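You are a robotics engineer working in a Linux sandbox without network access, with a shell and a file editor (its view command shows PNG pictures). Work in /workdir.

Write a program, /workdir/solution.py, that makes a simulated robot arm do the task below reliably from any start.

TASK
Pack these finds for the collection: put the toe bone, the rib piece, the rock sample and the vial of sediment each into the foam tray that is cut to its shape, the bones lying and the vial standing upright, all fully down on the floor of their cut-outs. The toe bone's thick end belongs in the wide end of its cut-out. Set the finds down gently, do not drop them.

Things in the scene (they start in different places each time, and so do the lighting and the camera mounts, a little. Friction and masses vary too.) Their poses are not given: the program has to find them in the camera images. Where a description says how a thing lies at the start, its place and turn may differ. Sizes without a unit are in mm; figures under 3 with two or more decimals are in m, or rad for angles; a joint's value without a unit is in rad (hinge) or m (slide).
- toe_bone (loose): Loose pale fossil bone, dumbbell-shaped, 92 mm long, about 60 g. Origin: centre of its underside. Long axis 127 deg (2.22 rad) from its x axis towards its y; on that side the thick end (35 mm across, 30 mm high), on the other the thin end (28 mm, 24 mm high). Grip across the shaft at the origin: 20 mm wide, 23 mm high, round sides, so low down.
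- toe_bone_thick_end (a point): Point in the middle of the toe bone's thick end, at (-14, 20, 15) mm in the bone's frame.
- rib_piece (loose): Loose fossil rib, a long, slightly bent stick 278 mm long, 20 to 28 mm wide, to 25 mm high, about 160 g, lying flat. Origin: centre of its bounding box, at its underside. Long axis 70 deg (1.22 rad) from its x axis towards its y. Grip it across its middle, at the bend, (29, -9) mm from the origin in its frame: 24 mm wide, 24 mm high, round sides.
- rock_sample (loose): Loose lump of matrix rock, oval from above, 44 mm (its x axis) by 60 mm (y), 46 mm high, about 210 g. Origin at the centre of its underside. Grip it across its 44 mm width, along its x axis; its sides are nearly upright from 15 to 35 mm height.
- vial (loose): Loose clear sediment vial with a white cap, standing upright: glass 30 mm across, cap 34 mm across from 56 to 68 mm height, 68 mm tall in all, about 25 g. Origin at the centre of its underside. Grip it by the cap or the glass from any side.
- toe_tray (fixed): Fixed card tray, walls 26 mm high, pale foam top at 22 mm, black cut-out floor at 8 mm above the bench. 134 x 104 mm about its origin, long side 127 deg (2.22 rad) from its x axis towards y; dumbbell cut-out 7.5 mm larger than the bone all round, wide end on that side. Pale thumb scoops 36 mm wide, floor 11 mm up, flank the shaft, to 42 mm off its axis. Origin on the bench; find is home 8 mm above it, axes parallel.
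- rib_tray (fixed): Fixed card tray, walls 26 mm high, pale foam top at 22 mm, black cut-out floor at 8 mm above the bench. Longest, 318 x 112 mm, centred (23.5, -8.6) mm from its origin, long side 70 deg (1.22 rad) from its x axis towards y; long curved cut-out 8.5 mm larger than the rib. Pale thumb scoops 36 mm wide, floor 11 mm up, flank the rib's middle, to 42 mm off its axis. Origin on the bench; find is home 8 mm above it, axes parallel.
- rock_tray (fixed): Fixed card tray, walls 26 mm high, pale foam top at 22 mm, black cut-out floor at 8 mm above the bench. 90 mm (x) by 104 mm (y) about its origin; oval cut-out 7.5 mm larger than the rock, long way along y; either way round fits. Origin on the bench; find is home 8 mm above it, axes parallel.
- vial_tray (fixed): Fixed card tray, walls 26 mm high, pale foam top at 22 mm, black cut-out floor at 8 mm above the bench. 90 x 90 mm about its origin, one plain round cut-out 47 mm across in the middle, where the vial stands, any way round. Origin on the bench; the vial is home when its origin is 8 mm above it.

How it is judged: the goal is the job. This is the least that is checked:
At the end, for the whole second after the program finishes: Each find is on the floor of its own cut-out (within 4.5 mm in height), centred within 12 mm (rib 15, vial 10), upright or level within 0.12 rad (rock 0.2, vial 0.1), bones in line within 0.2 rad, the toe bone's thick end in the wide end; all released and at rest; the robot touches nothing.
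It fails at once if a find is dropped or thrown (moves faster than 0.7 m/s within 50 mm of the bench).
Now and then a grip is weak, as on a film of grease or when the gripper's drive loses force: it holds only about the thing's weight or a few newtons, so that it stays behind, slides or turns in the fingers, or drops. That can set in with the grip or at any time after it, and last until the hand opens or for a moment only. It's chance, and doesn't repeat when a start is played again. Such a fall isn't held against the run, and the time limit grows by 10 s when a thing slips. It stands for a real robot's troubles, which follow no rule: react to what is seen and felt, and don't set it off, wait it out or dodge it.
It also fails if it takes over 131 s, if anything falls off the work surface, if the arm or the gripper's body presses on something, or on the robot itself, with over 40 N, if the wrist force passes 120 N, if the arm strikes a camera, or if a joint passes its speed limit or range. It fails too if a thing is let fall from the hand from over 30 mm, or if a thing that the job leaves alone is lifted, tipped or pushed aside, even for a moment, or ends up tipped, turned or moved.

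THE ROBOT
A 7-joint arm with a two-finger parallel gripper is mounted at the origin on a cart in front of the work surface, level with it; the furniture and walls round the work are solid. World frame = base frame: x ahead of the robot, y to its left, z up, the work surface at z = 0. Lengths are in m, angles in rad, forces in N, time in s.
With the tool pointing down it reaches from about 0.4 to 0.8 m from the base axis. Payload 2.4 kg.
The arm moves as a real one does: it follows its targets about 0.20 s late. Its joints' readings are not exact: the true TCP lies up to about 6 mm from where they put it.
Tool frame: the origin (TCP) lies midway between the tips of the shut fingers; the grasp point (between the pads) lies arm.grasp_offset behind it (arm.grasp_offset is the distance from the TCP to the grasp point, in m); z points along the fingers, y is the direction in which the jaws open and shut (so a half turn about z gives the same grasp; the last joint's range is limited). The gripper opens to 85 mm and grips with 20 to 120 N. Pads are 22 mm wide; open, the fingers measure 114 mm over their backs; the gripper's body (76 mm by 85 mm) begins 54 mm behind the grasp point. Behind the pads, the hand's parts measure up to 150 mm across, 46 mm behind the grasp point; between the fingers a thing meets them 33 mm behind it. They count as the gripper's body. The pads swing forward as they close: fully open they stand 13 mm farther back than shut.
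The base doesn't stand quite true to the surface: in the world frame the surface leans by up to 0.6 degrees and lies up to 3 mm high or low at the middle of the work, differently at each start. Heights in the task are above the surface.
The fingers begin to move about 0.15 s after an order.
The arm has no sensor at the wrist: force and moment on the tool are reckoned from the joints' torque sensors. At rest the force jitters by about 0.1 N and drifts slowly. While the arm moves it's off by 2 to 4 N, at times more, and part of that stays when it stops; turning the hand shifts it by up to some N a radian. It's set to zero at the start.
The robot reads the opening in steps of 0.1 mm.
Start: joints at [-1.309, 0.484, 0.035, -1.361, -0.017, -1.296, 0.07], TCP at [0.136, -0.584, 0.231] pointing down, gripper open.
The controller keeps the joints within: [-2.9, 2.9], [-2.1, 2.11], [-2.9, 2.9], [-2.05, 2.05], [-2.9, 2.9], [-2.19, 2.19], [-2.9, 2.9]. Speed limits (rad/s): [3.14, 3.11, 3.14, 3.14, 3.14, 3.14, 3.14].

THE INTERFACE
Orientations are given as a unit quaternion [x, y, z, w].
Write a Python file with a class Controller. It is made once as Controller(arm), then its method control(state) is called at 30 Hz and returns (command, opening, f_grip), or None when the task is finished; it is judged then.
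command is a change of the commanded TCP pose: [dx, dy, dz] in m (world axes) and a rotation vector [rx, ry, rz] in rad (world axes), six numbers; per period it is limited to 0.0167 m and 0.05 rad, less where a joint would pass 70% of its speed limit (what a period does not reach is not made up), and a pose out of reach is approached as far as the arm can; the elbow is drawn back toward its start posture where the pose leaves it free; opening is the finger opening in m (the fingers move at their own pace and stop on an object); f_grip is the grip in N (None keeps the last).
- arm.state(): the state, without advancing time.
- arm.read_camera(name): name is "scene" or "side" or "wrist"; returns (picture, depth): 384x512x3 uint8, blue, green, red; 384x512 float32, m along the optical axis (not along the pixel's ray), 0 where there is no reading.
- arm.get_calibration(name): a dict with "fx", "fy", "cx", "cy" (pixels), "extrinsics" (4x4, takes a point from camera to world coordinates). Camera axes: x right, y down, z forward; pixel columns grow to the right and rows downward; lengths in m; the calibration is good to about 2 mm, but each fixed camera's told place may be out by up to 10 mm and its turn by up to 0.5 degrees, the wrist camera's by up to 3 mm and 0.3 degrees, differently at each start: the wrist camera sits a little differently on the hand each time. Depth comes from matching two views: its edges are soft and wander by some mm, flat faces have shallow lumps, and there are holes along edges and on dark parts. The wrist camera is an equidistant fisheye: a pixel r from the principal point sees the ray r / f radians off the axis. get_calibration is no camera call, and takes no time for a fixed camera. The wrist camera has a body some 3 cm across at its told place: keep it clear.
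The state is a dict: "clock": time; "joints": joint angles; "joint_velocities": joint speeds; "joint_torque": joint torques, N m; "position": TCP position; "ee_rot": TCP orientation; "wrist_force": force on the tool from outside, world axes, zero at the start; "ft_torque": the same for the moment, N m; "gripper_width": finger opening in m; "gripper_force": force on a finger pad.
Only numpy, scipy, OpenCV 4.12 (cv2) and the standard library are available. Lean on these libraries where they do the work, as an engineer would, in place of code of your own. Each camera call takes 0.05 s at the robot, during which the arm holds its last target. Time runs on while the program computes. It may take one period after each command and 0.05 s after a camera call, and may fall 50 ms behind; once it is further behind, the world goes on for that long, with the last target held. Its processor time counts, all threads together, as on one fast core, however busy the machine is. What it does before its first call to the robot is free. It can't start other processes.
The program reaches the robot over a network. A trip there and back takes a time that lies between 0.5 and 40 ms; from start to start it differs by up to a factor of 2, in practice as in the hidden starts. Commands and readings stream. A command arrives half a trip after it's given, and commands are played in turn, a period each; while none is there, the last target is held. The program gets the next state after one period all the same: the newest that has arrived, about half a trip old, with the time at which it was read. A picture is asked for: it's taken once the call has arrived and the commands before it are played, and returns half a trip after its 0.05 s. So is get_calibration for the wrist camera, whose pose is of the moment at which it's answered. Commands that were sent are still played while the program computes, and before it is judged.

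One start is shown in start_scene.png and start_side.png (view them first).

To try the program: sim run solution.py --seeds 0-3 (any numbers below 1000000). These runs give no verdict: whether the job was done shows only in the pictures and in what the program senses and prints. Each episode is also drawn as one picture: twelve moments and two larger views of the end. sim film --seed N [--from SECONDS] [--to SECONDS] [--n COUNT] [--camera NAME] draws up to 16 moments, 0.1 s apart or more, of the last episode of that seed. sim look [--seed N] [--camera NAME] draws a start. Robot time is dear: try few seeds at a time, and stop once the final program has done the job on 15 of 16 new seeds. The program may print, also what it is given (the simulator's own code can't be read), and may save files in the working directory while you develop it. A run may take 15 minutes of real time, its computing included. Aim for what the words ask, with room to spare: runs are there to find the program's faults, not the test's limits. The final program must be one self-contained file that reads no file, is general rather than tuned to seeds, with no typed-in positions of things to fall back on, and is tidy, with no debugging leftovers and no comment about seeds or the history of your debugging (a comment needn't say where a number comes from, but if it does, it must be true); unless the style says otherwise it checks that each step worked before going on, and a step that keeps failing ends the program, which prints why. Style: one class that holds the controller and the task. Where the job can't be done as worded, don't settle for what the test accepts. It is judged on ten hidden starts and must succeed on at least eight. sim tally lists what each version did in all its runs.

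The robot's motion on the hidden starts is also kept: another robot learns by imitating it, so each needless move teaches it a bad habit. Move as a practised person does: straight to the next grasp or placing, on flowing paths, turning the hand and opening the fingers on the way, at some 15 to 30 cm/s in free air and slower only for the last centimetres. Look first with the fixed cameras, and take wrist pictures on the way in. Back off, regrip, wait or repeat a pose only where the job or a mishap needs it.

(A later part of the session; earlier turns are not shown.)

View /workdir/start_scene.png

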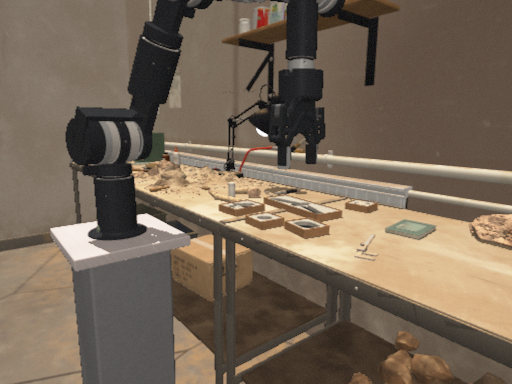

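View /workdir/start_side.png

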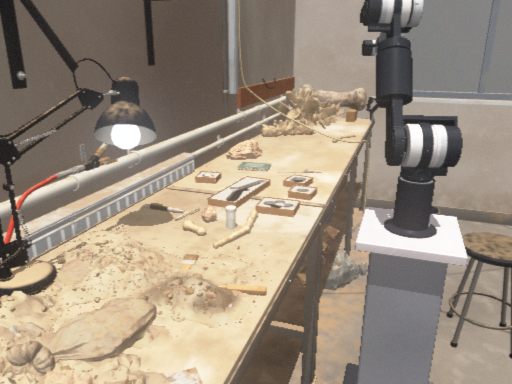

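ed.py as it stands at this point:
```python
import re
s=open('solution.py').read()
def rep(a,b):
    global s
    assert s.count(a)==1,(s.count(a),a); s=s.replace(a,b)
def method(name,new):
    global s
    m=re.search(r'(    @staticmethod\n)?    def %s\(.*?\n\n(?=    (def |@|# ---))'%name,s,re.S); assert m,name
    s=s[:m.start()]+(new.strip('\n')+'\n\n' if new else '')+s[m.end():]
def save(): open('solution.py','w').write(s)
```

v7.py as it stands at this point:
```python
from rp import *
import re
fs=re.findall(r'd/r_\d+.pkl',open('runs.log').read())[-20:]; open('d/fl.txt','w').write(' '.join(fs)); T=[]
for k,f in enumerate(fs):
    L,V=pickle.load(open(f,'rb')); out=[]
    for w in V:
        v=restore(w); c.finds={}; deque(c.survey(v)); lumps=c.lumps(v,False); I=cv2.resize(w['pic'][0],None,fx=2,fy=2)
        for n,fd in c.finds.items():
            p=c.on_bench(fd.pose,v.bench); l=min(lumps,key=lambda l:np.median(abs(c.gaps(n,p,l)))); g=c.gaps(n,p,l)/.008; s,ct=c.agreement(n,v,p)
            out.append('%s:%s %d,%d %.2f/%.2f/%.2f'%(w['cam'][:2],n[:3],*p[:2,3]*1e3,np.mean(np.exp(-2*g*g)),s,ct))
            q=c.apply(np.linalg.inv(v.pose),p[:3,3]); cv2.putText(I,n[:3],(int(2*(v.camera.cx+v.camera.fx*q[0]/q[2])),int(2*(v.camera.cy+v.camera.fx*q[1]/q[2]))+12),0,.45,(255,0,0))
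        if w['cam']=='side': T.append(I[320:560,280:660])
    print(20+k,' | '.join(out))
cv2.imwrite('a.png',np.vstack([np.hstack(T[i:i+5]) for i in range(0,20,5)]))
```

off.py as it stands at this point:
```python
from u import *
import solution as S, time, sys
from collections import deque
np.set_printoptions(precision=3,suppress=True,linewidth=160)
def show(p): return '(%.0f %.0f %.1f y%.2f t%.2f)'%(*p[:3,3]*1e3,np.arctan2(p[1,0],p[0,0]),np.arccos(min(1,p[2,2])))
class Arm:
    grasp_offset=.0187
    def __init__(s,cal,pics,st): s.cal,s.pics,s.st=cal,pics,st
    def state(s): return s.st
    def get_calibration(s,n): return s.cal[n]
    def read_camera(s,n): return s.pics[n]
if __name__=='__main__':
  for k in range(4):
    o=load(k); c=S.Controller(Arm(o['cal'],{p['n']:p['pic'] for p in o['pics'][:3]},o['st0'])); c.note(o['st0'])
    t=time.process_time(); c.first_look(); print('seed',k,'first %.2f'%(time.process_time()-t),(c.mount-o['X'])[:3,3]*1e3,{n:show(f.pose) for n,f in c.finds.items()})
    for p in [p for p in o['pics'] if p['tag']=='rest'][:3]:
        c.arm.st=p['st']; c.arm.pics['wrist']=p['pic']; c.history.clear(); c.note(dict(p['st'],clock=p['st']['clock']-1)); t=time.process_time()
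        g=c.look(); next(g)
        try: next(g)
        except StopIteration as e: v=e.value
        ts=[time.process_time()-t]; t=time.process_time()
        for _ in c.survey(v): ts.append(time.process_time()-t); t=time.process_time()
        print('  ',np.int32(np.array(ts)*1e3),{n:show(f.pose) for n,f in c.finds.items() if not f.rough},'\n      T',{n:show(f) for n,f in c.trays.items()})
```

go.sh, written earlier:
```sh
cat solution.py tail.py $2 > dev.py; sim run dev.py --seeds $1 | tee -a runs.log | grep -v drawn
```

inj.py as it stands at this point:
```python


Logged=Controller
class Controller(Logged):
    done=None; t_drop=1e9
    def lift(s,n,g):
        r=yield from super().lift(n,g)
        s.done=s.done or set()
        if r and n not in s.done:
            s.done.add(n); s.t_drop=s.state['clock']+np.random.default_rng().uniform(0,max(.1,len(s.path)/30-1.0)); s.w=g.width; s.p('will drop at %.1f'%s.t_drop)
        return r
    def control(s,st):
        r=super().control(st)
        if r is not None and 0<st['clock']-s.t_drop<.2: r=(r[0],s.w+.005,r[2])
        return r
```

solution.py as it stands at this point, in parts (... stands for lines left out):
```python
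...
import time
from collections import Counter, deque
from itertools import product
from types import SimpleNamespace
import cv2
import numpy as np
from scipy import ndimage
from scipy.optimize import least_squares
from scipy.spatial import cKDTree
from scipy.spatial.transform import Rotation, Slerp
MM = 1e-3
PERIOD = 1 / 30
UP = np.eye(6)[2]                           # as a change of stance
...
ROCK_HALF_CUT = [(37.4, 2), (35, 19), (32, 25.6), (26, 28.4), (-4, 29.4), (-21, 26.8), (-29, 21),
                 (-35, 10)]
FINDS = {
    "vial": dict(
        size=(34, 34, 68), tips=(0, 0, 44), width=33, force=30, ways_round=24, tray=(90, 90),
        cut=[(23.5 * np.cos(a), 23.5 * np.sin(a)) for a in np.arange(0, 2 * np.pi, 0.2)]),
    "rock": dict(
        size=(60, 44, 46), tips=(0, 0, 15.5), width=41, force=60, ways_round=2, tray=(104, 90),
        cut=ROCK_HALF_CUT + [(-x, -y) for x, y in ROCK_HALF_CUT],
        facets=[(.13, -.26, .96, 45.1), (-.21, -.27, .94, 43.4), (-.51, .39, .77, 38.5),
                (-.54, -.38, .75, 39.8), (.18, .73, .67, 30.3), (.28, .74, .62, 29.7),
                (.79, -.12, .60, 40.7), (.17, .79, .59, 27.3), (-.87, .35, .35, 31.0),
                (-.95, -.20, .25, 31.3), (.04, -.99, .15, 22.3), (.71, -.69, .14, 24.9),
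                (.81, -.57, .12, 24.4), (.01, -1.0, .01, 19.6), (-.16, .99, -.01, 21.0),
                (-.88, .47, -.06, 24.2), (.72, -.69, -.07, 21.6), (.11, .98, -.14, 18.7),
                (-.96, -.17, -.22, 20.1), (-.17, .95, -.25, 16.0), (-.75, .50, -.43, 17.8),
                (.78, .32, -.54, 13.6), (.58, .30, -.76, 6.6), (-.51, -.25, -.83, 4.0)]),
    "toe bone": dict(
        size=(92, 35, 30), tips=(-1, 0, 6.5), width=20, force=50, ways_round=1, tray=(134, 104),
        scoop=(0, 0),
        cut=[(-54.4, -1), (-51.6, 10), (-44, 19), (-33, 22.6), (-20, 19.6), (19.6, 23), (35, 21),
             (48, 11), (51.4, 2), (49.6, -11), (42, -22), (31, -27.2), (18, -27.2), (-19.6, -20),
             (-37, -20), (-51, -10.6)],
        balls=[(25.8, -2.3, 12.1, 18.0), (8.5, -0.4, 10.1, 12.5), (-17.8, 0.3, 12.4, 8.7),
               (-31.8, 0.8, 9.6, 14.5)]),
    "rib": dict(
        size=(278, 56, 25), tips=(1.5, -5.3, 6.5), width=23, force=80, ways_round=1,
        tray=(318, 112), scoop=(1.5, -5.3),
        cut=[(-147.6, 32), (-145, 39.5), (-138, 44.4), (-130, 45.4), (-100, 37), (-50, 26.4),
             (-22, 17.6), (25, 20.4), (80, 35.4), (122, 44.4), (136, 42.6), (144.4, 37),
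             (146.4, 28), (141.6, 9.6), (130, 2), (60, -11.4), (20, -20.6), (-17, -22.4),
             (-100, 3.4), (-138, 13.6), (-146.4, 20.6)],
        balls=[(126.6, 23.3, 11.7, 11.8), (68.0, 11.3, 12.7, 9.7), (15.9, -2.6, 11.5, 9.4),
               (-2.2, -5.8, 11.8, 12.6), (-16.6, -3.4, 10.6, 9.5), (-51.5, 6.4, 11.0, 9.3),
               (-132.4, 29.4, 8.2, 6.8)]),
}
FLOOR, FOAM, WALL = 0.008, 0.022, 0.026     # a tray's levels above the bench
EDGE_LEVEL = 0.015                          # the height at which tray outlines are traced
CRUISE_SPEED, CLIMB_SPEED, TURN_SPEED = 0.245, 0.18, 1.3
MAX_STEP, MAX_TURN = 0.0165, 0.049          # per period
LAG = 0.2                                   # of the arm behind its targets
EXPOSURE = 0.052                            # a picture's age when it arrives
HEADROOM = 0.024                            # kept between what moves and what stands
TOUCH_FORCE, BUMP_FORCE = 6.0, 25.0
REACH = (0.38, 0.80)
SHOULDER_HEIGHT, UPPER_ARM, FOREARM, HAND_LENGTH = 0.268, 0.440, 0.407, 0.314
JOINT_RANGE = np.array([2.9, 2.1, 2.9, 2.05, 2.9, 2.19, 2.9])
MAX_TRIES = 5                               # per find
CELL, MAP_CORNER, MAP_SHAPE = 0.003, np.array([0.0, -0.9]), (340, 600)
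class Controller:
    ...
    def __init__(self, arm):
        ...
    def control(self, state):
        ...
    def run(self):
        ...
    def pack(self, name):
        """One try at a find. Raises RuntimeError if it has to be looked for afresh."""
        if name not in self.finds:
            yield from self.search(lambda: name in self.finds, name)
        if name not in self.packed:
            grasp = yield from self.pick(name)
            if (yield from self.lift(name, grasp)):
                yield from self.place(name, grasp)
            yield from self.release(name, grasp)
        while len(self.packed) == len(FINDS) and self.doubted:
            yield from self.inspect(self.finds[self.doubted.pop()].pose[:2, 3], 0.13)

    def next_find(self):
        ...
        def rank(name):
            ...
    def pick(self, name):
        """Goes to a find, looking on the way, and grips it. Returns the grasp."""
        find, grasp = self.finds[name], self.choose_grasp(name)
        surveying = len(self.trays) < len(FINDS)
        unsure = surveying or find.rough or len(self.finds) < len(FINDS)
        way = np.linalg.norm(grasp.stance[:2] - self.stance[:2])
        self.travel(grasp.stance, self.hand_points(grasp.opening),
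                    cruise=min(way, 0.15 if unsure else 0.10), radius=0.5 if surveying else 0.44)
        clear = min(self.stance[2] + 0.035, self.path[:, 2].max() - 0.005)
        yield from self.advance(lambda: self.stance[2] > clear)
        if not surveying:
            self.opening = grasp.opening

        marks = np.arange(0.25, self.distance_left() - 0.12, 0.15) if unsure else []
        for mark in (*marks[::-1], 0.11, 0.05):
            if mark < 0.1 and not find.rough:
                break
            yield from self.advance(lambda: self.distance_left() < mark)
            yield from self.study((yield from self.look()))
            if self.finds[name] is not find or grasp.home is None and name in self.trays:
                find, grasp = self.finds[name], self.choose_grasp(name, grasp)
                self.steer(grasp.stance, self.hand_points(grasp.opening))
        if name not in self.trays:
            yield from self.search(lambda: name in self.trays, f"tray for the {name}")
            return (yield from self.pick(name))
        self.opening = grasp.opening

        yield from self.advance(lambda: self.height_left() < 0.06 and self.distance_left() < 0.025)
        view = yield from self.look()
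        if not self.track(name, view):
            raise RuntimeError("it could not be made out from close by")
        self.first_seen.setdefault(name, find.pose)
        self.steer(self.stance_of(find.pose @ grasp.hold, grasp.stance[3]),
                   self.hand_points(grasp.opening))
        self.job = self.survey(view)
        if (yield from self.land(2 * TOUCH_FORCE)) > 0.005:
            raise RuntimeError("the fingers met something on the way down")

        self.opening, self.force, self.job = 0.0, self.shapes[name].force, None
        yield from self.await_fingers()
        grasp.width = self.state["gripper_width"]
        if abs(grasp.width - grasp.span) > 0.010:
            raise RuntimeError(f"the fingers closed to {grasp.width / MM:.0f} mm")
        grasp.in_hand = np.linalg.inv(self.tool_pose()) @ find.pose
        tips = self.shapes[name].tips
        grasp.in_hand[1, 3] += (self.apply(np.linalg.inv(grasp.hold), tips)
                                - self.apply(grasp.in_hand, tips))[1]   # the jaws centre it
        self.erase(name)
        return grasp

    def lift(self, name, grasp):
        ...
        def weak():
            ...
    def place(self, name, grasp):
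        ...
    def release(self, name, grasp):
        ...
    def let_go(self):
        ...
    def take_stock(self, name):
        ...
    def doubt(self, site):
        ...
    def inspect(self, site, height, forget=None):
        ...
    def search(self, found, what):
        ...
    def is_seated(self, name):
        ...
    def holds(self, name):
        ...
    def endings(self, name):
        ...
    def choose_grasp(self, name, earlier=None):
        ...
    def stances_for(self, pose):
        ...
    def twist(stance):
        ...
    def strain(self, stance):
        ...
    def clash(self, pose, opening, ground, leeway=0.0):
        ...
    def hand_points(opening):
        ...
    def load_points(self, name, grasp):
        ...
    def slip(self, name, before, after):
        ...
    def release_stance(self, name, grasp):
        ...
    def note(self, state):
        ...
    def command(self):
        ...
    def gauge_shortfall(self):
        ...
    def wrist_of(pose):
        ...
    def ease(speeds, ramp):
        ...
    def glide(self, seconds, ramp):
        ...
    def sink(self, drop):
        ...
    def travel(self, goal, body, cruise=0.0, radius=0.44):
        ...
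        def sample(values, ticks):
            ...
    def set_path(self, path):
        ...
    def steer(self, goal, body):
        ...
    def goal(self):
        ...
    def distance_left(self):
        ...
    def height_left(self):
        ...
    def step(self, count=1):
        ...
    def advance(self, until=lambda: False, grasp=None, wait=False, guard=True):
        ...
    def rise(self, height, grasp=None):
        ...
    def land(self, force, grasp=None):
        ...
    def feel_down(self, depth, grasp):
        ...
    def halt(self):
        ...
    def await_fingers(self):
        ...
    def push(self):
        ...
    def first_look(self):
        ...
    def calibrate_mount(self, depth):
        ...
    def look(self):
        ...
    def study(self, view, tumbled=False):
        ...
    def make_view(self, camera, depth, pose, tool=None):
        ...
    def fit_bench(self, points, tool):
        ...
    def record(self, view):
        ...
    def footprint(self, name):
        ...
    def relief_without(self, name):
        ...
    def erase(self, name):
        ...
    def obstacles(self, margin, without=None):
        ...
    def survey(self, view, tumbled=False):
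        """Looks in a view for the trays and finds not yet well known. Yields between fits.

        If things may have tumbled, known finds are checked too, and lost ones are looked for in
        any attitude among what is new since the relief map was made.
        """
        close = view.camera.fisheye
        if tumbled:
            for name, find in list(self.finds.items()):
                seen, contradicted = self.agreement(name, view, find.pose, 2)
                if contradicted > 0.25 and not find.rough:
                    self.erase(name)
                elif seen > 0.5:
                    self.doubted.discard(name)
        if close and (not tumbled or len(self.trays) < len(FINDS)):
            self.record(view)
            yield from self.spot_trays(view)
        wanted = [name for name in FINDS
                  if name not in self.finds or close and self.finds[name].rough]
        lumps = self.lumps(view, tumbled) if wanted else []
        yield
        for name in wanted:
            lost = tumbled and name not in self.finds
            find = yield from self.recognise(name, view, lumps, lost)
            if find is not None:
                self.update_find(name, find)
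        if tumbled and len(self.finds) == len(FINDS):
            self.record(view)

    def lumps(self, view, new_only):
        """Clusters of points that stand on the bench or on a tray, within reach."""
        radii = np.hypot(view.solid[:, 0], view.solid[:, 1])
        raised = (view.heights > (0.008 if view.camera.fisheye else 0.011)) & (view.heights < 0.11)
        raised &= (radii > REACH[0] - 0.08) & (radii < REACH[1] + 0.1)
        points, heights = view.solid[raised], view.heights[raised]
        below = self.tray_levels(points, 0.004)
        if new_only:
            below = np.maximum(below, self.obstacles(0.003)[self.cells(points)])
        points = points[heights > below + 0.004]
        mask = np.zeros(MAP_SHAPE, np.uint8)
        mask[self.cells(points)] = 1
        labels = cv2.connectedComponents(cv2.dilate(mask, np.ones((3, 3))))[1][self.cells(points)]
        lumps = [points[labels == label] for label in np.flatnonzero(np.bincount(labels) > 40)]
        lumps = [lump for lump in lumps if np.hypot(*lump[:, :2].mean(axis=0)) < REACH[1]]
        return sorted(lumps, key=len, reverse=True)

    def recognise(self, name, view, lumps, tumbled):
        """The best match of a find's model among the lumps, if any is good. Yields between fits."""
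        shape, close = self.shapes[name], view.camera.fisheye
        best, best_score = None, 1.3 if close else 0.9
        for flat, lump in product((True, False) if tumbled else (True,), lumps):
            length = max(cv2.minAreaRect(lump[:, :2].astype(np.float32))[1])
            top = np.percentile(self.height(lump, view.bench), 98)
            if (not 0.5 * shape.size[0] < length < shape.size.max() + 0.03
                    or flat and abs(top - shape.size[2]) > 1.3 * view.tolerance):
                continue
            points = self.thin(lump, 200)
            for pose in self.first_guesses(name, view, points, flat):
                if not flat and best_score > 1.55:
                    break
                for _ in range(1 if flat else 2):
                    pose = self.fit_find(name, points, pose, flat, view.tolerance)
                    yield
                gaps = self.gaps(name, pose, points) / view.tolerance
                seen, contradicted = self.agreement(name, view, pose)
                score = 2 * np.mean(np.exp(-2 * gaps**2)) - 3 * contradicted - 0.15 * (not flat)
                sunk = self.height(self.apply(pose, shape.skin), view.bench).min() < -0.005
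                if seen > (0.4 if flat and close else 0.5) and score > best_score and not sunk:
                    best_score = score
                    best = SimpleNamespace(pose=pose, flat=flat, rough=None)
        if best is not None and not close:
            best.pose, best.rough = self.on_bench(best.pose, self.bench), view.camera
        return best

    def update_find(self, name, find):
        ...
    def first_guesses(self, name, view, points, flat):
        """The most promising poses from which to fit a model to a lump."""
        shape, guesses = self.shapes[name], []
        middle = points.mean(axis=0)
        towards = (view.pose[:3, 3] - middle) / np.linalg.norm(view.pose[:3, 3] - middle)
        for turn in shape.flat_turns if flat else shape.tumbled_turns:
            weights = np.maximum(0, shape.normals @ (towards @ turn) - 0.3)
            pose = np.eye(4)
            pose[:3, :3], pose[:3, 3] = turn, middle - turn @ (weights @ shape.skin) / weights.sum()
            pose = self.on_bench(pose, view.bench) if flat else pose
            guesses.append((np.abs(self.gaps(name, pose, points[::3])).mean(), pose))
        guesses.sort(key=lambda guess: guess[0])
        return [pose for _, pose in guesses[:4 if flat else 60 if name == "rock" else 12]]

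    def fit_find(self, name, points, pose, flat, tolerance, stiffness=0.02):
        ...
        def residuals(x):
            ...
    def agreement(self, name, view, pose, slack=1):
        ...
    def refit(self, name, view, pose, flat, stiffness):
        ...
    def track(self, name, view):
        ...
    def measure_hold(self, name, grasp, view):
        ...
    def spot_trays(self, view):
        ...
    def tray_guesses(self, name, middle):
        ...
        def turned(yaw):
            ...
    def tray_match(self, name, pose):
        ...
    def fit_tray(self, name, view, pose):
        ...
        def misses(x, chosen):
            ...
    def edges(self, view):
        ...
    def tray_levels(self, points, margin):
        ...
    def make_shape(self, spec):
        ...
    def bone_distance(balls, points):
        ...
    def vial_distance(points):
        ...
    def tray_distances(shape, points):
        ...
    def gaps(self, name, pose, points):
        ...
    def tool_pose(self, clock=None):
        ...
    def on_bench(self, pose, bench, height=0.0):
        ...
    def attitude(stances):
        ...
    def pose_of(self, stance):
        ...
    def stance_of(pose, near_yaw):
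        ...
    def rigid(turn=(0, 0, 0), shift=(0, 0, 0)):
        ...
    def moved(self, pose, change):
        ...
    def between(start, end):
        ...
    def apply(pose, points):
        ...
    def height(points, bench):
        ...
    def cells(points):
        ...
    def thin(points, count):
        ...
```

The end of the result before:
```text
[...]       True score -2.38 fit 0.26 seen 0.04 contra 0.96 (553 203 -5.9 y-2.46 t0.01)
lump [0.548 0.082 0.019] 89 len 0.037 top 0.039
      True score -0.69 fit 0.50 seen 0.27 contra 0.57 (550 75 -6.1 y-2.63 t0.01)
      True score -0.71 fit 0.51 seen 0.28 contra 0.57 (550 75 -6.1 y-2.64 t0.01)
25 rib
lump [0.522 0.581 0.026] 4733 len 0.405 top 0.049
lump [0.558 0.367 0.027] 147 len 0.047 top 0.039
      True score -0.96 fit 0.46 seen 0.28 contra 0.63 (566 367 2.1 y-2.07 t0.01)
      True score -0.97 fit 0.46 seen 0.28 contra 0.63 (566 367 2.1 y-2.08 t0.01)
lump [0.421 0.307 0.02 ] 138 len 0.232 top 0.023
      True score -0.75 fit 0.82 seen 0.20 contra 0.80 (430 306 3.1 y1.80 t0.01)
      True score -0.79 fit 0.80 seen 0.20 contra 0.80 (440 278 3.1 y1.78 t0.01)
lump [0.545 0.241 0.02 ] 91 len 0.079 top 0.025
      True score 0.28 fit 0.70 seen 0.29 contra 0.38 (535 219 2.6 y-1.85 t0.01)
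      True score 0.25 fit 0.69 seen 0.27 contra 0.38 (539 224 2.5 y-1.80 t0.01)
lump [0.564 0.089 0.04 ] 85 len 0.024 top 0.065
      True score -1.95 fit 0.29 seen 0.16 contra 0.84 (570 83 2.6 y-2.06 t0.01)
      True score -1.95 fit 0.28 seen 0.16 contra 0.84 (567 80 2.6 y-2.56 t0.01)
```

```bash
cd /workdir; cat > e5.py <<'E'
from ed import *
import ed
a=ed.s.index("        points = points[heights > below + 0.004]\n"); b=ed.s.index("    def recognise(")
rep(ed.s[a:b],'''        lumps = self.clusters(points[heights > below + 0.004])
        # A find that touches low clutter stands apart from it a little higher up.
        lumps += [part for lump in lumps
                  for part in self.clusters(lump[self.height(lump, view.bench) > 0.017])
                  if self.length_of(part) < 0.7 * self.length_of(lump)]
        lumps = [lump for lump in lumps if np.hypot(*lump[:, :2].mean(axis=0)) < REACH[1]]
        return sorted(lumps, key=len, reverse=True)

    def clusters(self, points):
        """Groups of points that hang together when seen from above."""
        mask, cells = np.zeros(MAP_SHAPE, np.uint8), self.cells(points)
        mask[cells] = 1
        labels = cv2.connectedComponents(cv2.dilate(mask, np.ones((3, 3))))[1][cells]
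        return [points[labels == label] for label in np.flatnonzero(np.bincount(labels) > 40)]

    @staticmethod
    def length_of(lump):
        return max(cv2.minAreaRect(lump[:, :2].astype(np.float32))[1])

''')
rep("            length = max(cv2.minAreaRect(lump[:, :2].astype(np.float32))[1])\n","")
rep("0.5 * shape.size[0] < length <","0.5 * shape.size[0] < self.length_of(lump) <")
rep("1.3 if close else 0.9","1.3 if close else 1.2")
rep("score = 2 * np.mean(np.exp(-2 * gaps**2)) - 3 * contradicted - 0.15 * (not flat)","score = (2 * np.mean(np.exp(-2 * gaps**2)) - (3 if close else 1.5) * contradicted\n                         - (0 if flat else 0.15))")
rep('''        guesses.sort(key=lambda guess: guess[0])
''','''        if flat:
            lows = ndimage.minimum_filter1d([misfit for misfit, _ in guesses], 3, mode="wrap")
            guesses = [guess for guess, low in zip(guesses, lows) if guess[0] <= low]
        guesses.sort(key=lambda guess: guess[0])
''')
rep('''            yield from self.spot_trays(view)
''','''            yield from self.spot_trays(view)
            # From afar, a tray's wall can pass for a bone.
            for name, find in list(self.finds.items()):
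                if find.rough and self.tray_levels(find.pose[None, :3, 3], 0.01)[0] > 0:
                    del self.finds[name]
''')
rep('''            if self.finds[name] is not find or''','''            if name not in self.finds:
                raise RuntimeError("it is not where it seemed to be")
            if self.finds[name] is not find or''')
save()
E
python3 e5.py;OPENBLAS_NUM_THREADS=1 python3 v7.py | sed 's/ | sc.*//';  OPENBLAS_NUM_THREADS=1 python3 off.py | cut -c1-220 | grep -v ' T {' | tail -8; time sh go.sh 20,27,32,35 | cut -c1-260
```

```text
20 si:via 649,154 0.76/0.96/0.04 | si:roc 675,8 0.82/0.96/0.04 | si:toe 382,366 0.89/0.98/0.02
21 si:via 501,227 0.85/0.98/0.02 | si:roc 624,321 0.85/0.87/0.13 | si:toe 450,111 0.82/0.95/0.05
22 si:via 560,195 0.86/0.97/0.03 | si:roc 553,63 0.85/1.00/0.00 | si:toe 563,356 0.91/1.00/0.00
23 si:via 573,48 0.79/0.76/0.09 | si:roc 524,175 0.84/0.89/0.11 | si:toe 648,254 0.88/0.99/0.01 | si:rib 410,213 0.93/0.97/0.03
24 si:via 595,357 0.91/0.76/0.24 | si:roc 514,82 0.85/1.00/0.00 | si:toe 597,166 0.81/0.90/0.10 | si:rib 419,228 0.94/0.94/0.06
25 si:via 568,77 0.77/0.85/0.15 | si:roc 567,353 0.92/0.95/0.05 | si:toe 548,223 0.87/0.89/0.11
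26 si:via 513,238 0.86/0.97/0.03 | si:roc 550,80 0.84/0.76/0.07 | si:rib 324,307 0.92/1.00/0.00
27 si:via 608,266 0.82/0.82/0.15 | si:roc 584,371 0.91/0.95/0.05 | si:rib 457,339 0.87/0.86/0.14
28 si:via 567,89 0.74/0.93/0.07 | si:roc 579,348 0.79/1.00/0.00 | si:toe 558,211 0.86/0.92/0.08 | si:rib 597,-223 0.65/1.00/0.00
29 si:via 575,186 0.87/0.86/0.09 | si:roc 512,239 0.85/0.87/0.13 | si:toe 508,404 0.87/0.92/0.08 | si:rib 370,222 0.89/0.97/0.03
30 si:via 548,246 0.86/0.96/0.04 | si:roc 556,178 0.85/0.59/0.01 | si:toe 464,298 0.83/0.89/0.11 | si:rib 361,291 0.94/0.92/0.08
31 si:via 498,116 0.83/0.89/0.09 | si:roc 508,353 0.92/0.99/0.01 | si:rib 328,294 0.91/0.95/0.05
32 si:via 560,215 0.82/0.73/0.27 | si:roc 562,330 0.92/1.00/0.00
33 si:via 516,123 0.84/0.84/0.07 | si:roc 539,290 0.86/0.90/0.10 | si:toe 471,168 0.83/0.99/0.01 | si:rib 373,330 0.87/0.91/0.09
34 si:via 567,200 0.83/0.88/0.12 | si:roc 574,85 0.83/1.00/0.00 | si:toe 580,327 0.90/0.87/0.13
35 si:via 465,166 0.88/1.00/0.00 | si:roc 573,77 0.85/0.87/0.12 | si:toe 561,425 0.92/0.95/0.05 | si:rib 525,271 0.86/0.93/0.04
36 si:via 568,296 0.85/0.91/0.09 | si:roc 643,264 0.88/1.00/0.00 | si:toe 612,48 0.88/0.94/0.06 | si:rib 439,346 0.93/1.00/0.00
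37 si:via 587,207 0.88/0.97/0.03 | si:roc 613,79 0.88/0.56/0.00 | si:rib 649,-177 0.74/0.75/0.00
38 si:via 595,178 0.82/0.92/0.08 | si:roc 522,358 0.91/0.99/0.01 | si:toe 516,123 0.88/1.00/0.00 | si:rib 415,272 0.94/1.00/0.00
39 si:via 563,451 0.91/0.94/0.04 | si:roc 573,170 0.90/0.98/0.02 | si:toe 570,290 0.90/0.93/0.07 | si:rib 378,309 0.90/0.94/0.06
seed 2 first 0.28 [ 3.005  0.038 -1.204] {'vial': '(586 328 0.0 y-0.00 t0.00)', 'rock': '(535 116 0.0 y1.81 t0.00)', 'toe bone': '(651 271 0.0 y1.38 t0.00)', 'rib': '(534 250 0.0 y2.66 t0.00)'}
   [17 20 19  7 13 12  6 15  6 17  6  6 18 17 16  4  6 10] {} 
   [20 18 20 14  6 19  5 11  5  3  6 13 11 15  5] {'vial': '(575 312 -2.1 y0.00 t0.01)', 'rock': '(525 102 -2.7 y1.78 t0.01)', 'toe bone': '(640 256 -2.8 y1.32 t0.01)', 'rib': '(521 235 -2.1 y2.64 t0.01)'} 
   [19 20  5  2  6  0] {'vial': '(575 312 -2.1 y0.00 t0.01)', 'rock': '(525 102 -2.7 y1.78 t0.01)', 'toe bone': '(640 256 -2.8 y1.32 t0.01)', 'rib': '(521 235 -2.1 y2.64 t0.01)'} 
seed 3 first 0.37 [0.574 0.294 0.582] {'vial': '(579 85 0.0 y0.00 t0.00)', 'rock': '(577 327 0.0 y1.32 t0.00)', 'toe bone': '(585 206 0.0 y1.25 t0.00)', 'rib': '(466 221 0.0 y1.57 t0.00)'}
   [19 19 20  6 19 14  6 17  7 15  7 17  8 19] {} 
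   [20 23 27 17  8 19 17  5  8  2  7 10 12  9 15 10] {'vial': '(573 85 -3.7 y-0.00 t0.00)', 'rock': '(571 323 -2.7 y1.47 t0.00)', 'toe bone': '(578 202 -3.2 y1.23 t0.00)', 'rib': '(465 218 -3.2 y1.59 t0.00)'} 
   [19 11] {'vial': '(573 85 -3.7 y-0.00 t0.00)', 'rock': '(571 323 -2.7 y1.47 t0.00)', 'toe bone': '(578 202 -3.2 y1.23 t0.00)', 'rib': '(465 218 -3.2 y1.59 t0.00)'} 
seed 20: ran (33.2 s, 0.12 s of it while the program computed)
  peaks (forces smoothed over 0.04 s; joint_speed as a share of its limit): {'wrist_N': 9.08, 'joint_speed': 0.36}
  printed:
      [0.3] fixed ['vial', 'rock', 'toe bone']
      [5.9] GRIP vial [ 0.634  0.157  0.044 -1.309  0.     0.   ] w 33.0 f 30 cost 0.0 rel -1.44 4  steer [-15.1   2.1  -0.1  -0. ] steer [0. 0. 0. 0.] steer [-0.3 -2.5 -1.1  0. ]
      [8.2]    put (0.4 -0.7 -0.4 y-0.00 t0.01) Fz 0.5 hold ok [0.1 0.1 0.3] [0 0 0] hold ok [ 0.2 -0.6  0. ] [0 0 0] steer [ 0.6 -1.3  0.4 -0.9]
      [11.8] GRIP rib [ 0.482  0.183  0.005  0.448 -0.005  0.001] w 21.7 f 78 cost 1.1 rel -1.56 4  steer [ 0.4 -1.8 -0.9 -0.4]
      [15.4]    put (0.1 -0.2 0.7 y0.00 t0.01) Fz 3.0 hold ok [ 1.6 -0.4 -0.7] [0 0 1] hold ok [-0.2  0.3 -0. ] [0 0 0] steer [0.4 0.8 0.6 0.9]
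      [18.3] GRIP rock [ 0.661  0.01   0.015 -0.414 -0.002  0.001] w 40.6 f 61 cost 0.7 rel -1.57 4  steer [ 0.5 -1.   0.1  2.1]
      [21.6]    put (-0.3 0.2 0.6 y3.14 t0.02) Fz 1.5 hold ok [ 1.6  0.  -1. ] [ 0 -1  0] hold ok [-0.4 -0.1 -0.1] [0 0 0] steer [ 0.8  0.5 -0.4 -0.5]
      [26.1] GRIP toe bone [ 0.372  0.365  0.002 -0.805 -0.007 -0.   ] w 20.0 f 42 cost 0.1 rel 0.03 4  steer [ 5.  -3.2 -3.3 -3.1] steer [ 1.5 -0.8  0.7  1.2]
      [31.1]    put (0.9 -0.8 0.9 y0.03 t0.00) Fz 0.6 hold ok [-0.5 -0.4 -0.3] [0 0 0] hold ok [-0.1  0.  -0. ] [ 0  0 -1] steer [-0.  -1.1 -0.  -0.9]
    All four finds are seated in their trays.
      [31.8] d/r_815416977.pkl maxpush 21.2 lean 0.000 j4 -1.974 j7 1.72
seed 27: ran (36.81 s, 0.11 s of it while the program computed)
  peaks (forces smoothed over 0.04 s; joint_speed as a share of its limit): {'wrist_N': 12.47, 'joint_speed': 0.28}
  printed:
      [0.4] fixed ['vial', 'rock', 'rib']
      [6.4] GRIP vial [ 0.617  0.253  0.045 -1.309  0.001  0.003] w 33.0 f 30 cost 0.0 rel -1.22 4  steer [0. 0. 0. 0.] steer [  8.4 -13.4   1.2   0. ] steer [ 0.8  2.3 -0.2  0. ]
      [11.0]    put (-0.9 -0.3 -0.5 y-1.31 t0.01) Fz -0.2 hold ok [ 0.2 -0.2 -1.2] [-1  0  0] hold ok [0.2 0.7 0. ] [1 0 0] steer [-0.6 -0.9  0.5  0.3]
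      [15.4] GRIP toe bone [ 0.655  0.143  0.007 -0.762  0.001  0.003] w 19.4 f 43 cost 0.3 rel -0.08 4  steer [ 1.8  1.6 -0.8  0.5]
      [18.6]    put (0.1 -0.5 0.1 y0.03 t0.00) Fz 1.3 hold ok [ 0.7 -0.2 -2.4] [ 0  0 -1] hold ok [-0.1  0.1  0. ] [0 0 0] steer [ 1.4 -0.3 -2.4  0. ]
      [22.1] GRIP rib [ 0.467  0.311  0.007  0.886  0.001 -0.001] w 21.7 f 78 cost 0.3 rel 1.64 4  steer [ -8.4 -14.3  -0.2   1.1] steer [0.8 1.  0.1 0.2]
      [26.3]    put (-0.4 0.1 0.1 y0.00 t0.03) Fz 1.1 hold ok [-0.1  0.3 -1.6] [-1  0  0] hold ok [-0.4  0.  -0.2] [0 0 0] steer [1.7 1.9 0.1 0.3]
      [30.5] GRIP rock [ 0.597  0.36   0.016  1.772 -0.002  0.002] w 40.7 f 59 cost 0.1 rel 1.41 4  steer [0.3 2.6 0.6 0.4]
      [34.7]    put (-0.2 -0.3 1.2 y3.14 t0.01) Fz 2.3 hold ok [-0.6  0.1 -1.7] [ 1  0 -1] hold ok [ 0.   0.  -0.1] [0 0 0] steer [-0.1  0.6 -1.8 -1.5]
    All four finds are seated in their trays.
      [35.5] d/r_829357030.pkl maxpush 17.3 lean 0.000 j4 -2.020 j7 1.87
seed 32: ran (35.24 s, 0.21 s of it while the program computed)
  peaks (forces smoothed over 0.04 s; joint_speed as a share of its limit): {'wrist_N': 14.56, 'joint_speed': 0.51}
  printed:
      [0.4] fixed ['vial', 'rock', 'toe bone', 'rib']
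      [6.2] GRIP vial [ 0.553  0.206  0.042 -1.309 -0.002  0.001] w 33.0 f 30 cost 0.0 rel -1.30 4  steer [ 0. -0.  0.  0.] steer [-7.3 -9.7 -1.8  0. ] steer [ 2.4 -3.1  1.9 -0. ]
      [9.7]    put (0.9 -0.5 -0.4 y-0.00 t0.01) Fz 0.8 hold ok [-1.7 -1.2  0.5] [0 0 0] hold ok [-0.2  1.6 -0.1] [0 0 0] steer [-0.5 -4.1  0.8 -0. ]
      [14.3] GRIP toe bone [ 0.557  0.063  0.008  1.848  0.005 -0.001] w 19.6 f 43 cost 1.9 rel -0.08 4  steer [-4.3 -1.  -3.2  5.1]
      [17.8]    put (0.2 0.7 0.3 y-0.02 t0.00) Fz 1.3 hold ok [ 2.3 -0.2 -1.2] [ 0 -2 -2] hold ok [-0.1  0.1  0.1] [0 0 0] steer [-2.7 -1.4 -0.6 -2.8]
      [20.8] GRIP rib [ 0.465  0.194  0.005 -1.512 -0.002  0.001] w 21.7 f 78 cost 0.8 rel -1.69 4  steer [ 0.7 -4.1  2.  -0.4]
      [24.4]    put (0.5 0.0 0.0 y-0.00 t0.00) Fz 1.2 hold ok [-1.8 -0.1 -0.6] [0 0 0] hold ok [0.6 0.2 0.2] [-1  0  0] steer [1.2 0.4 1.2 0.1]
      [28.4] GRIP rock [ 0.564  0.319  0.016 -0.999 -0.001 -0.001] w 40.9 f 60 cost 0.4 rel -1.50 4  steer [-3.1  0.3 -2.2  0.4]
      [33.1]    put (0.0 0.2 1.7 y-0.00 t0.01) Fz 15.2 hold ok [ 0.6  0.1 -1.7] [ 1  0 -1] hold ok [ 0.3 -0.1  0.1] [-1  0 -1] steer [-0.2 -0.4 -2.3 -1.9]
    All four finds are seated in their trays.
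      [33.9] d/r_879061188.pkl maxpush 18.0 lean 0.000 j4 -2.010 j7 1.84
seed 35: ran (36.63 s, 0.14 s of it while the program computed)
  peaks (forces smoothed over 0.04 s; joint_speed as a share of its limit): {'wrist_N': 14.94, 'joint_speed': 0.48}
  printed:
      [0.4] fixed ['vial', 'rock', 'toe bone', 'rib']
      [5.9] GRIP vial [ 0.465  0.158  0.044 -1.309  0.005  0.006] w 33.0 f 30 cost 0.0 rel -1.42 4  steer [ 0.8 -2.8  1.4  0. ] steer [-0.5 -5.8 -1.6 -0. ] steer [ 0.1 -0.2  0.4  0. ]
      [9.3]    put (0.3 0.8 -0.3 y2.88 t0.01) Fz 1.5 hold ok [ 0.2 -0.1  0.5] [0 1 0] hold ok [ 0.  -0.3 -0. ] [0 0 0] steer [-0.3 -0.2  0.5 -0.4]
      [12.6] GRIP rock [ 0.574  0.074  0.017 -1.743  0.011  0.005] w 40.6 f 59 cost 0.2 rel -1.41 4  steer [ 1.2 -5.  -2.4 -5.7]
      [16.0]    put (-0.6 -0.2 0.1 y0.01 t0.01) Fz 1.4 hold ok [-0.9  0.3 -0.8] [ 0  0 -1] hold ok [-0.1 -0.   0.1] [ 0 -1  0] steer [ 0.  -2.2 -0.6 -0.5]
    19.2 s, rib: it could not be made out from close by.
      [20.3] INSPECT (array([0.526, 0.264]), 0.13) {'toe bone': '(561.7 417.1 -0.1 y-1.39 t0.00)', 'vial': '(378.9 -191.4 6.5 y-0.12 t0.01)', 'rock': '(525.2 -289.7 6.1 y1.75 t0.00)', 'rib': '(432.9 312.8 0.4 y-0.65 t0.01)'} {'vial', 'rock'}
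      [22.3] GRIP rib [ 0.431  0.308  0.007 -0.646  0.002  0.006] w 21.6 f 78 cost 0.0 rel 1.43 4  steer [-0.1 -0.2  0.6 -0. ]
      [26.3]    put (-0.7 0.4 0.2 y0.01 t0.02) Fz 2.4 hold ok [-0.8 -0.   0.1] [0 0 0] hold ok [ 0.5  0.  -0.1] [-2  0  0] steer [-0.2  0.5  0.4  0.3]
      [30.7] GRIP toe bone [ 0.563  0.416  0.007 -1.376  0.002  0.006] w 20.2 f 42 cost 1.8 rel 0.18 4  steer [1.1 0.2 0.7 1.2]
      [34.5]    put (-0.1 0.3 0.4 y-0.01 t0.00) Fz 1.4 hold ok [-1.1 -0.5 -0.8] [0 0 0] hold ok [-0.2 -0.2 -0.1] [0 0 0] steer [ 1.5 -0.3 -0.6 -0. ]
    All four finds are seated in their trays.
      [35.3] d/r_829385969.pkl maxpush 21.3 lean 0.000 j4 -2.030 j7 2.00
4 run

real	3m22.284s
user	0m1.007s
sys	0m0.499s
```

```bash
cd /workdir; cat > e6.py <<'E'
from ed import *
rep("tips=(0, 0, 15.5)","tips=(0, 0, 17)")
rep("0.5 * shape.size[0] < self.length_of(lump)","shortest < self.length_of(lump)")
rep("        for flat, lump in product(","        shortest = shape.size[0] * (0.7 if name == \"rib\" else 0.5)  # the rib's bend must show\n        for flat, lump in product(")
save()
E
python3 e6.py; cat > inj2.py <<'E'


Logged=Controller
class Controller(Logged):
    done=None; t_drop=1e9; forced=False
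    def choose_grasp(s,n,e=None):
        s.forced=n=='vial' and n not in s.first_seen; g=super().choose_grasp(n,e); s.forced=False; return g
    def strain(s,q):
        if s.forced and q[1]<0.03: return 30*abs(s.twist(q)-(3.15 if s.trays['rib'][0,3]>.63 else -3.0))
        return super().strain(q)
    def lift(s,n,g):
        r=yield from super().lift(n,g)
        s.done=s.done or {'vial','toe bone'}
        if r and n not in s.done:
            s.done.add(n); s.t_drop=s.state['clock']+np.random.default_rng().uniform(0.2,max(.3,len(s.path)/30-1.3)); s.w=g.width+(.005 if n=='rock' else .0035); s.d=.2 if n=='rock' else .1; s.p('will drop at %.1f'%s.t_drop)
        return r
    def control(s,st):
        r=super().control(st)
        if r is not None and 0<st['clock']-s.t_drop<s.__dict__.get('d',0): r=(r[0],s.w,r[2])
        return r
E
time sh go.sh 7-9 inj2.py | cut -c1-330
```

```text
seed 7: ran (4.26 s, 0.1 s of it while the program computed)
  peaks (forces smoothed over 0.04 s; joint_speed as a share of its limit): {'wrist_N': 1.14, 'joint_speed': 0.17}
  printed:
      [0.4] fixed ['vial', 'rock', 'toe bone', 'rib']
    Giving up: 'rib'.
      [2.9] d/r_944636262.pkl maxpush 3.2 lean 0.000 j4 -1.688 j7 0.96
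seed 8: ran (4.19 s, 0.07 s of it while the program computed)
  peaks (forces smoothed over 0.04 s; joint_speed as a share of its limit): {'wrist_N': 1.15, 'joint_speed': 0.17}
  printed:
      [0.3] fixed ['vial', 'rock', 'toe bone', 'rib']
    Giving up: 'rib'.
      [2.9] d/r_948871300.pkl maxpush 2.6 lean 0.000 j4 -1.689 j7 1.00
seed 9: ran (4.34 s, 0.12 s of it while the program computed)
  peaks (forces smoothed over 0.04 s; joint_speed as a share of its limit): {'wrist_N': 1.15, 'joint_speed': 0.17}
  printed:
      [0.4] fixed ['vial', 'rock', 'toe bone', 'rib']
    Giving up: 'rib'.
      [3.0] d/r_949443476.pkl maxpush 2.8 lean 0.000 j4 -1.692 j7 1.04
3 run

real	0m46.692s
user	0m0.517s
sys	0m0.124s
```

```bash
cd /workdir; sed -i "s/s.trays\['rib'\]\[0,3\]>.63/s.trays['vial'][0,3]<.445/" inj2.py; time sh go.sh 7-9 inj2.py | cut -c1-360
```

```text
seed 7: ran (46.15 s, 0.23 s of it while the program computed)
  peaks (forces smoothed over 0.04 s; joint_speed as a share of its limit): {'wrist_N': 16.47, 'joint_speed': 0.39}
  printed:
      [0.4] fixed ['vial', 'rock', 'toe bone', 'rib']
      [8.4] GRIP vial [0.655 0.23  0.045 2.618 0.012 0.004] w 33.0 f 30 cost 3.4 rel 2.70 4  steer [ -9.7  -7.3   1.2 223.8] REPLAN steer [ 0.5 -1.1 -1.7  0. ]
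    8.6 s, vial: the grip is weak.
      [9.4]    put (-421.0 229.1 -7.7 y1.49 t0.01) Fz 1.6
      [11.7] GRIP vial [ 0.655  0.228  0.045  2.356  0.    -0.002] w 33.0 f 30 cost 0.2 rel 2.18 4  steer [ 0.2  0.5 -0.6 -0. ]
      [15.5]    put (-0.2 0.3 -0.2 y1.31 t0.00) Fz 0.4 hold ok [-1.4  1.4 -0.8] [-1 -1  0] hold ok [-2.1  0.8 -0.1] [1 0 0] steer [-3.1 -0.2  0.6  0.9]
      [19.0] GRIP toe bone [0.534 0.106 0.006 1.664 0.001 0.005] w 19.2 f 46 cost 0.3 rel -0.16 4  steer [ 0.7 -0.6  0.1  0.6]
      [22.8]    put (0.3 0.2 0.4 y-0.01 t0.00) Fz 10.7 hold ok [ 1.6  0.1 -1.4] [ 0  0 -2] hold ok [-0.2 -0.1  0.1] [0 0 0] steer [-2.1 -5.2  1.8 -1.2]
      [27.2] GRIP rib [0.408 0.207 0.007 1.213 0.001 0.005] w 21.7 f 78 cost 0.8 rel -1.68 4  steer [ 2.3 -0.6 -0.6 -0.3]
      [27.9] will drop at 29.4
      [31.4]    put (0.8 0.1 0.4 y0.01 t0.00) Fz 6.7 hold ok [ 1.1 -0.1 -1.4] [-1  0  1] hold ok [0.4 0.  0. ] [0 0 0] steer [ 1.9 -0.5  1.6  0.5]
      [35.7] GRIP rock [ 0.497  0.412  0.017 -1.113  0.001  0.005] w 40.3 f 59 cost 0.3 rel -1.57 4  steer [ 2.4 -2.8  1.6 -0.4]
      [36.4] will drop at 36.6
    37.2 s, rock: it slipped out of the fingers.
      [38.8] INSPECT (array([0.491, 0.272]), 0.13) {'vial': '(461.9 -212.2 5.7 y-0.17 t0.01)', 'toe bone': '(537.0 -364.3 5.8 y-0.16 t0.01)', 'rib': '(646.7 -131.4 8.1 y1.47 t0.01)', 'rock': '(502.5 274.7 1.5 y-1.00 t0.01)'} {'rib', 'toe bone', 'vial'} hold ok [-1.  -0.1 -1.4] [-1 -1 -2]
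      [40.8] GRIP rock [ 0.503  0.275  0.018 -1.001  0.005  0.001] w 40.3 f 59 cost 0.2 rel -1.57 4  steer [ 0.2 -0.4  0.1  0.8]
      [44.0]    put (-0.5 -0.5 0.9 y0.01 t0.03) Fz 3.0 hold ok [ 0.9  0.1 -0.7] [-1 -1 -1] hold ok [ 0.5 -0.1  0. ] [1 1 1] steer [ 1.6 -1.  -0.2  0.3]
    All four finds are seated in their trays.
      [44.7] d/r_143753143.pkl maxpush 21.3 lean 0.000 j4 -2.015 j7 2.61
seed 8: ran (61.21 s, 0.1 s of it while the program computed)
  peaks (forces smoothed over 0.04 s; joint_speed as a share of its limit): {'wrist_N': 18.68, 'joint_speed': 0.44}
  printed:
      [0.2] fixed ['vial', 'rock', 'toe bone', 'rib']
      [6.1] GRIP vial [ 0.648  0.261  0.04  -1.309 -0.004  0.013] w 33.0 f 30 cost 0.0 rel -3.54 4  steer [ 0.  0. -0.  0.] steer [ 3.5  5.7 -4.5  0. ] steer [ 0.6  1.9 -0.5 -0. ]
      [10.1]    put (-0.4 0.2 0.2 y1.05 t0.01) Fz 0.7 hold ok [ 1.   0.5 -1.5] [0 1 0] hold ok [ 0.4 -0.4 -0.1] [0 0 0] steer [ 2.1 -1.2 -0.5  0.5]
      [13.8] GRIP rock [ 0.592  0.176  0.013 -2.401 -0.002  0.014] w 40.2 f 60 cost 0.7 rel -1.65 4  steer [-1.7 -3.9  1.4  0.2]
      [14.5] will drop at 15.7
    16.3 s, rock: it slipped out of the fingers.
      [19.9] INSPECT (array([ 0.53 , -0.207]), 0.13) {'toe bone': '(539.8 262.2 -3.0 y0.47 t0.01)', 'rib': '(396.5 311.3 -0.9 y-1.68 t0.01)', 'vial': '(433.7 -207.2 7.4 y-2.22 t0.02)', 'rock': '(528.8 -184.3 20.5 y-1.47 t1.54)'} {'vial'} hold ok [-1.3 -0.  -0.7] [-1 -1 -1]
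      [23.0] GRIP rock [ 0.503 -0.187  0.014  0.1    0.039  0.006] w 54.9 f 61 cost 1.1 rel -1.29 4 INDIRECT steer [ 0.8 -0.3 -1.4  0. ]
      [26.6]    put (538.1 -53.8 15.8 y1.99 t1.46) Fz 14.4 hold ok [ 1.8 -1.1 -1.4] [ 1  2 -1] hold ok [ 0.2 -0.3  0.1] [0 1 0] steer [-1.9  1.8 -0.8 -0.7]
      [30.0] GRIP rock [ 0.592  0.174  0.015 -1.247 -0.825 -0.3  ] w 54.3 f 62 cost 2.3 rel -1.62 4 INDIRECT steer [ 1.3 -1.   1.4 -1.8]
      [34.4]    put (552.9 -43.5 -9.5 y1.58 t0.01) Fz 2.5 hold ok [ 2.  -2.2  0.3] [ 1 -2  1] hold ok [ 0.4 -0.2  0. ] [0 0 0] steer [-2.4  1.7  1.7  1. ]
      [38.0] GRIP rock [ 0.59   0.169  0.014 -0.075  0.002  0.016] w 40.1 f 60 cost 0.9 rel 1.49 4  steer [ 0.7 -2.   0.3 -0.6]
      [42.2]    put (0.2 1.3 0.3 y3.14 t0.02) Fz 2.6 hold ok [ 1.2  0.3 -0.7] [0 0 0] hold ok [ 0.1  0.  -0. ] [0 0 0] steer [-2.  -2.8  1.   0. ]
      [46.8] GRIP toe bone [ 0.539  0.262  0.003  0.472 -0.004  0.013] w 19.2 f 46 cost 0.6 rel 0.11 4  steer [ 1.  -1.7  0.2 -0.1]
      [49.7]    put (0.4 -0.3 0.1 y-0.01 t0.01) Fz 0.6 hold ok [ 1.6 -0.1 -1. ] [ 0  0 -1] hold ok [-0.  0. -0.] [0 0 0] steer [-0.1 -2.7 -1.2 -1.3]
      [52.8] GRIP rib [ 0.391  0.31   0.006  1.46  -0.003  0.01 ] w 21.7 f 78 cost 0.8 rel -1.65 4  steer [-0.5 -0.4 -2.3  0.6]
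      [53.5] will drop at 53.8
      [57.9]    put (-1.1 -0.1 -0.1 y-0.00 t0.01) Fz 1.8 hold ok [ 0.4 -0.3 -1.9] [1 1 1] hold ok [ 4.4 -0.5  4.5] [ 9 10  1] steer [0.8 0.8 6.3 1.8] REPLAN
      [59.6] INSPECT (array([ 0.434, -0.207]), 0.13) {'vial': '(433.7 -207.2 7.4 y-2.22 t0.02)', 'rock': '(498.6 -379.4 6.4 y-1.65 t0.03)', 'toe bone': '(419.0 53.9 7.4 y0.09 t0.01)', 'rib': '(593.3 -149.5 6.7 y1.48 t0.00)'} {'rib', 'vial', 'toe bone', 'rock'}
    All four finds are seated in their trays.
      [59.8] d/r_255770911.pkl maxpush 29.9 lean 0.000 j4 -2.028 j7 2.87
seed 9: ran (48.59 s, 0.17 s of it while the program computed)
  peaks (forces smoothed over 0.04 s; joint_speed as a share of its limit): {'wrist_N': 18.46, 'joint_speed': 0.5}
  printed:
      [0.4] fixed ['vial', 'rock', 'toe bone', 'rib']
      [6.5] GRIP vial [ 0.582  0.296  0.039 -1.309 -0.011  0.014] w 33.0 f 30 cost 0.0 rel -3.76 4  steer [0. 0. 0. 0.] steer [-14.6 -12.4  -4.9  -0. ] steer [ 2.2  0.8  0.9 -0. ]
      [10.8]    put (-0.4 -0.5 -0.3 y0.52 t0.02) Fz 1.1 hold ok [-0.9 -0.5  0.5] [1 0 0] hold ok [ 0.2 -0.2 -0. ] [0 1 0] steer [0.4 1.7 1.3 0.1]
      [14.6] GRIP toe bone [ 0.573  0.12   0.002 -2.574 -0.006  0.015] w 20.8 f 44 cost 1.8 rel 0.07 4  steer [ 0.6 -1.   1.7 -0.7]
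      [18.7]    put (-0.3 0.3 0.6 y-0.00 t0.00) Fz 1.1 hold ok [-2.  -0.5 -0.5] [ 0  0 -1] hold ok [ 0.1  0.  -0. ] [0 0 0] steer [ 2.7  0.7 -0.6 -1.2]
      [23.4] GRIP rib [ 0.429  0.252  0.005 -1.492 -0.013  0.012] w 21.7 f 78 cost 0.9 rel -1.64 4  steer [ 0.2 -0.1 -1.2  0.4]
      [24.1] will drop at 25.2
      [27.1]    put (-0.4 0.2 -0.4 y0.00 t0.01) Fz 1.8 hold ok [-0.2 -0.2 -0.6] [0 0 1] hold ok [0.2 0.1 0.5] [0 3 0] steer [0.9 1.  1.1 0.6]
      [30.8] GRIP rock [ 0.508  0.249  0.014 -0.432 -0.011  0.014] w 39.9 f 60 cost 0.7 rel -1.43 4  steer [ 1.4  0.1 -0.4 -1.4]
      [31.5] will drop at 31.9
    32.5 s, rock: it slipped out of the fingers.
      [35.8] INSPECT (array([0.46 , 0.072]), 0.13) {'vial': '(368.5 -239.8 8.6 y-2.45 t0.04)', 'toe bone': '(383.8 -386.5 8.4 y0.06 t0.01)', 'rib': '(595.5 -160.0 6.0 y1.51 t0.01)', 'rock': '(458.9 90.8 21.0 y-1.28 t1.38)'} {'rib', 'toe bone', 'vial'} hold ok [ 0.2 -0.1 -0.8] [-1 -1 -2] hold BAD [0. 0. 0.] [0 0 0] steer [ 0.4  0.2 24.9 -1.7] REPLAN
      [38.1] GRIP rock [ 0.44   0.107  0.02  -0.723 -0.021 -0.215] w 40.6 f 58 cost 13.0 rel -1.44 4  steer [ 0.2 -0.3 -0.3  1.8]
      [42.2]    put (1.4 1.7 0.8 y3.09 t0.04) Fz 2.8 hold ok [ 1.5 -0.9 -0.5] [ 1  3 -1] hold ok [0.4 0.3 0.3] [0 0 1] steer [ 0.8  2.2  1.9 -0.4]
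      [45.2] INSPECT (array([ 0.596, -0.16 ]), 0.13) {'vial': '(368.5 -239.8 8.6 y-2.45 t0.04)', 'toe bone': '(383.8 -386.5 8.4 y0.06 t0.01)', 'rib': '(595.5 -160.0 6.0 y1.51 t0.01)', 'rock': '(420.3 -7.2 8.2 y-1.48 t0.02)'} {'rock', 'rib', 'toe bone', 'vial'}
      [47.0] INSPECT (array([ 0.368, -0.24 ]), 0.13) {'vial': '(368.5 -239.8 8.6 y-2.45 t0.04)', 'toe bone': '(383.8 -386.5 8.4 y0.06 t0.01)', 'rib': '(595.5 -160.0 6.0 y1.51 t0.01)', 'rock': '(420.3 -7.2 8.2 y-1.48 t0.02)'} {'rock', 'rib', 'toe bone', 'vial'}
    All four finds are seated in their trays.
      [47.2] d/r_177576177.pkl maxpush 26.8 lean 0.069 j4 -2.043 j7 2.88
3 run

real	5m0.408s
user	0m1.006s
sys	0m0.345s
```

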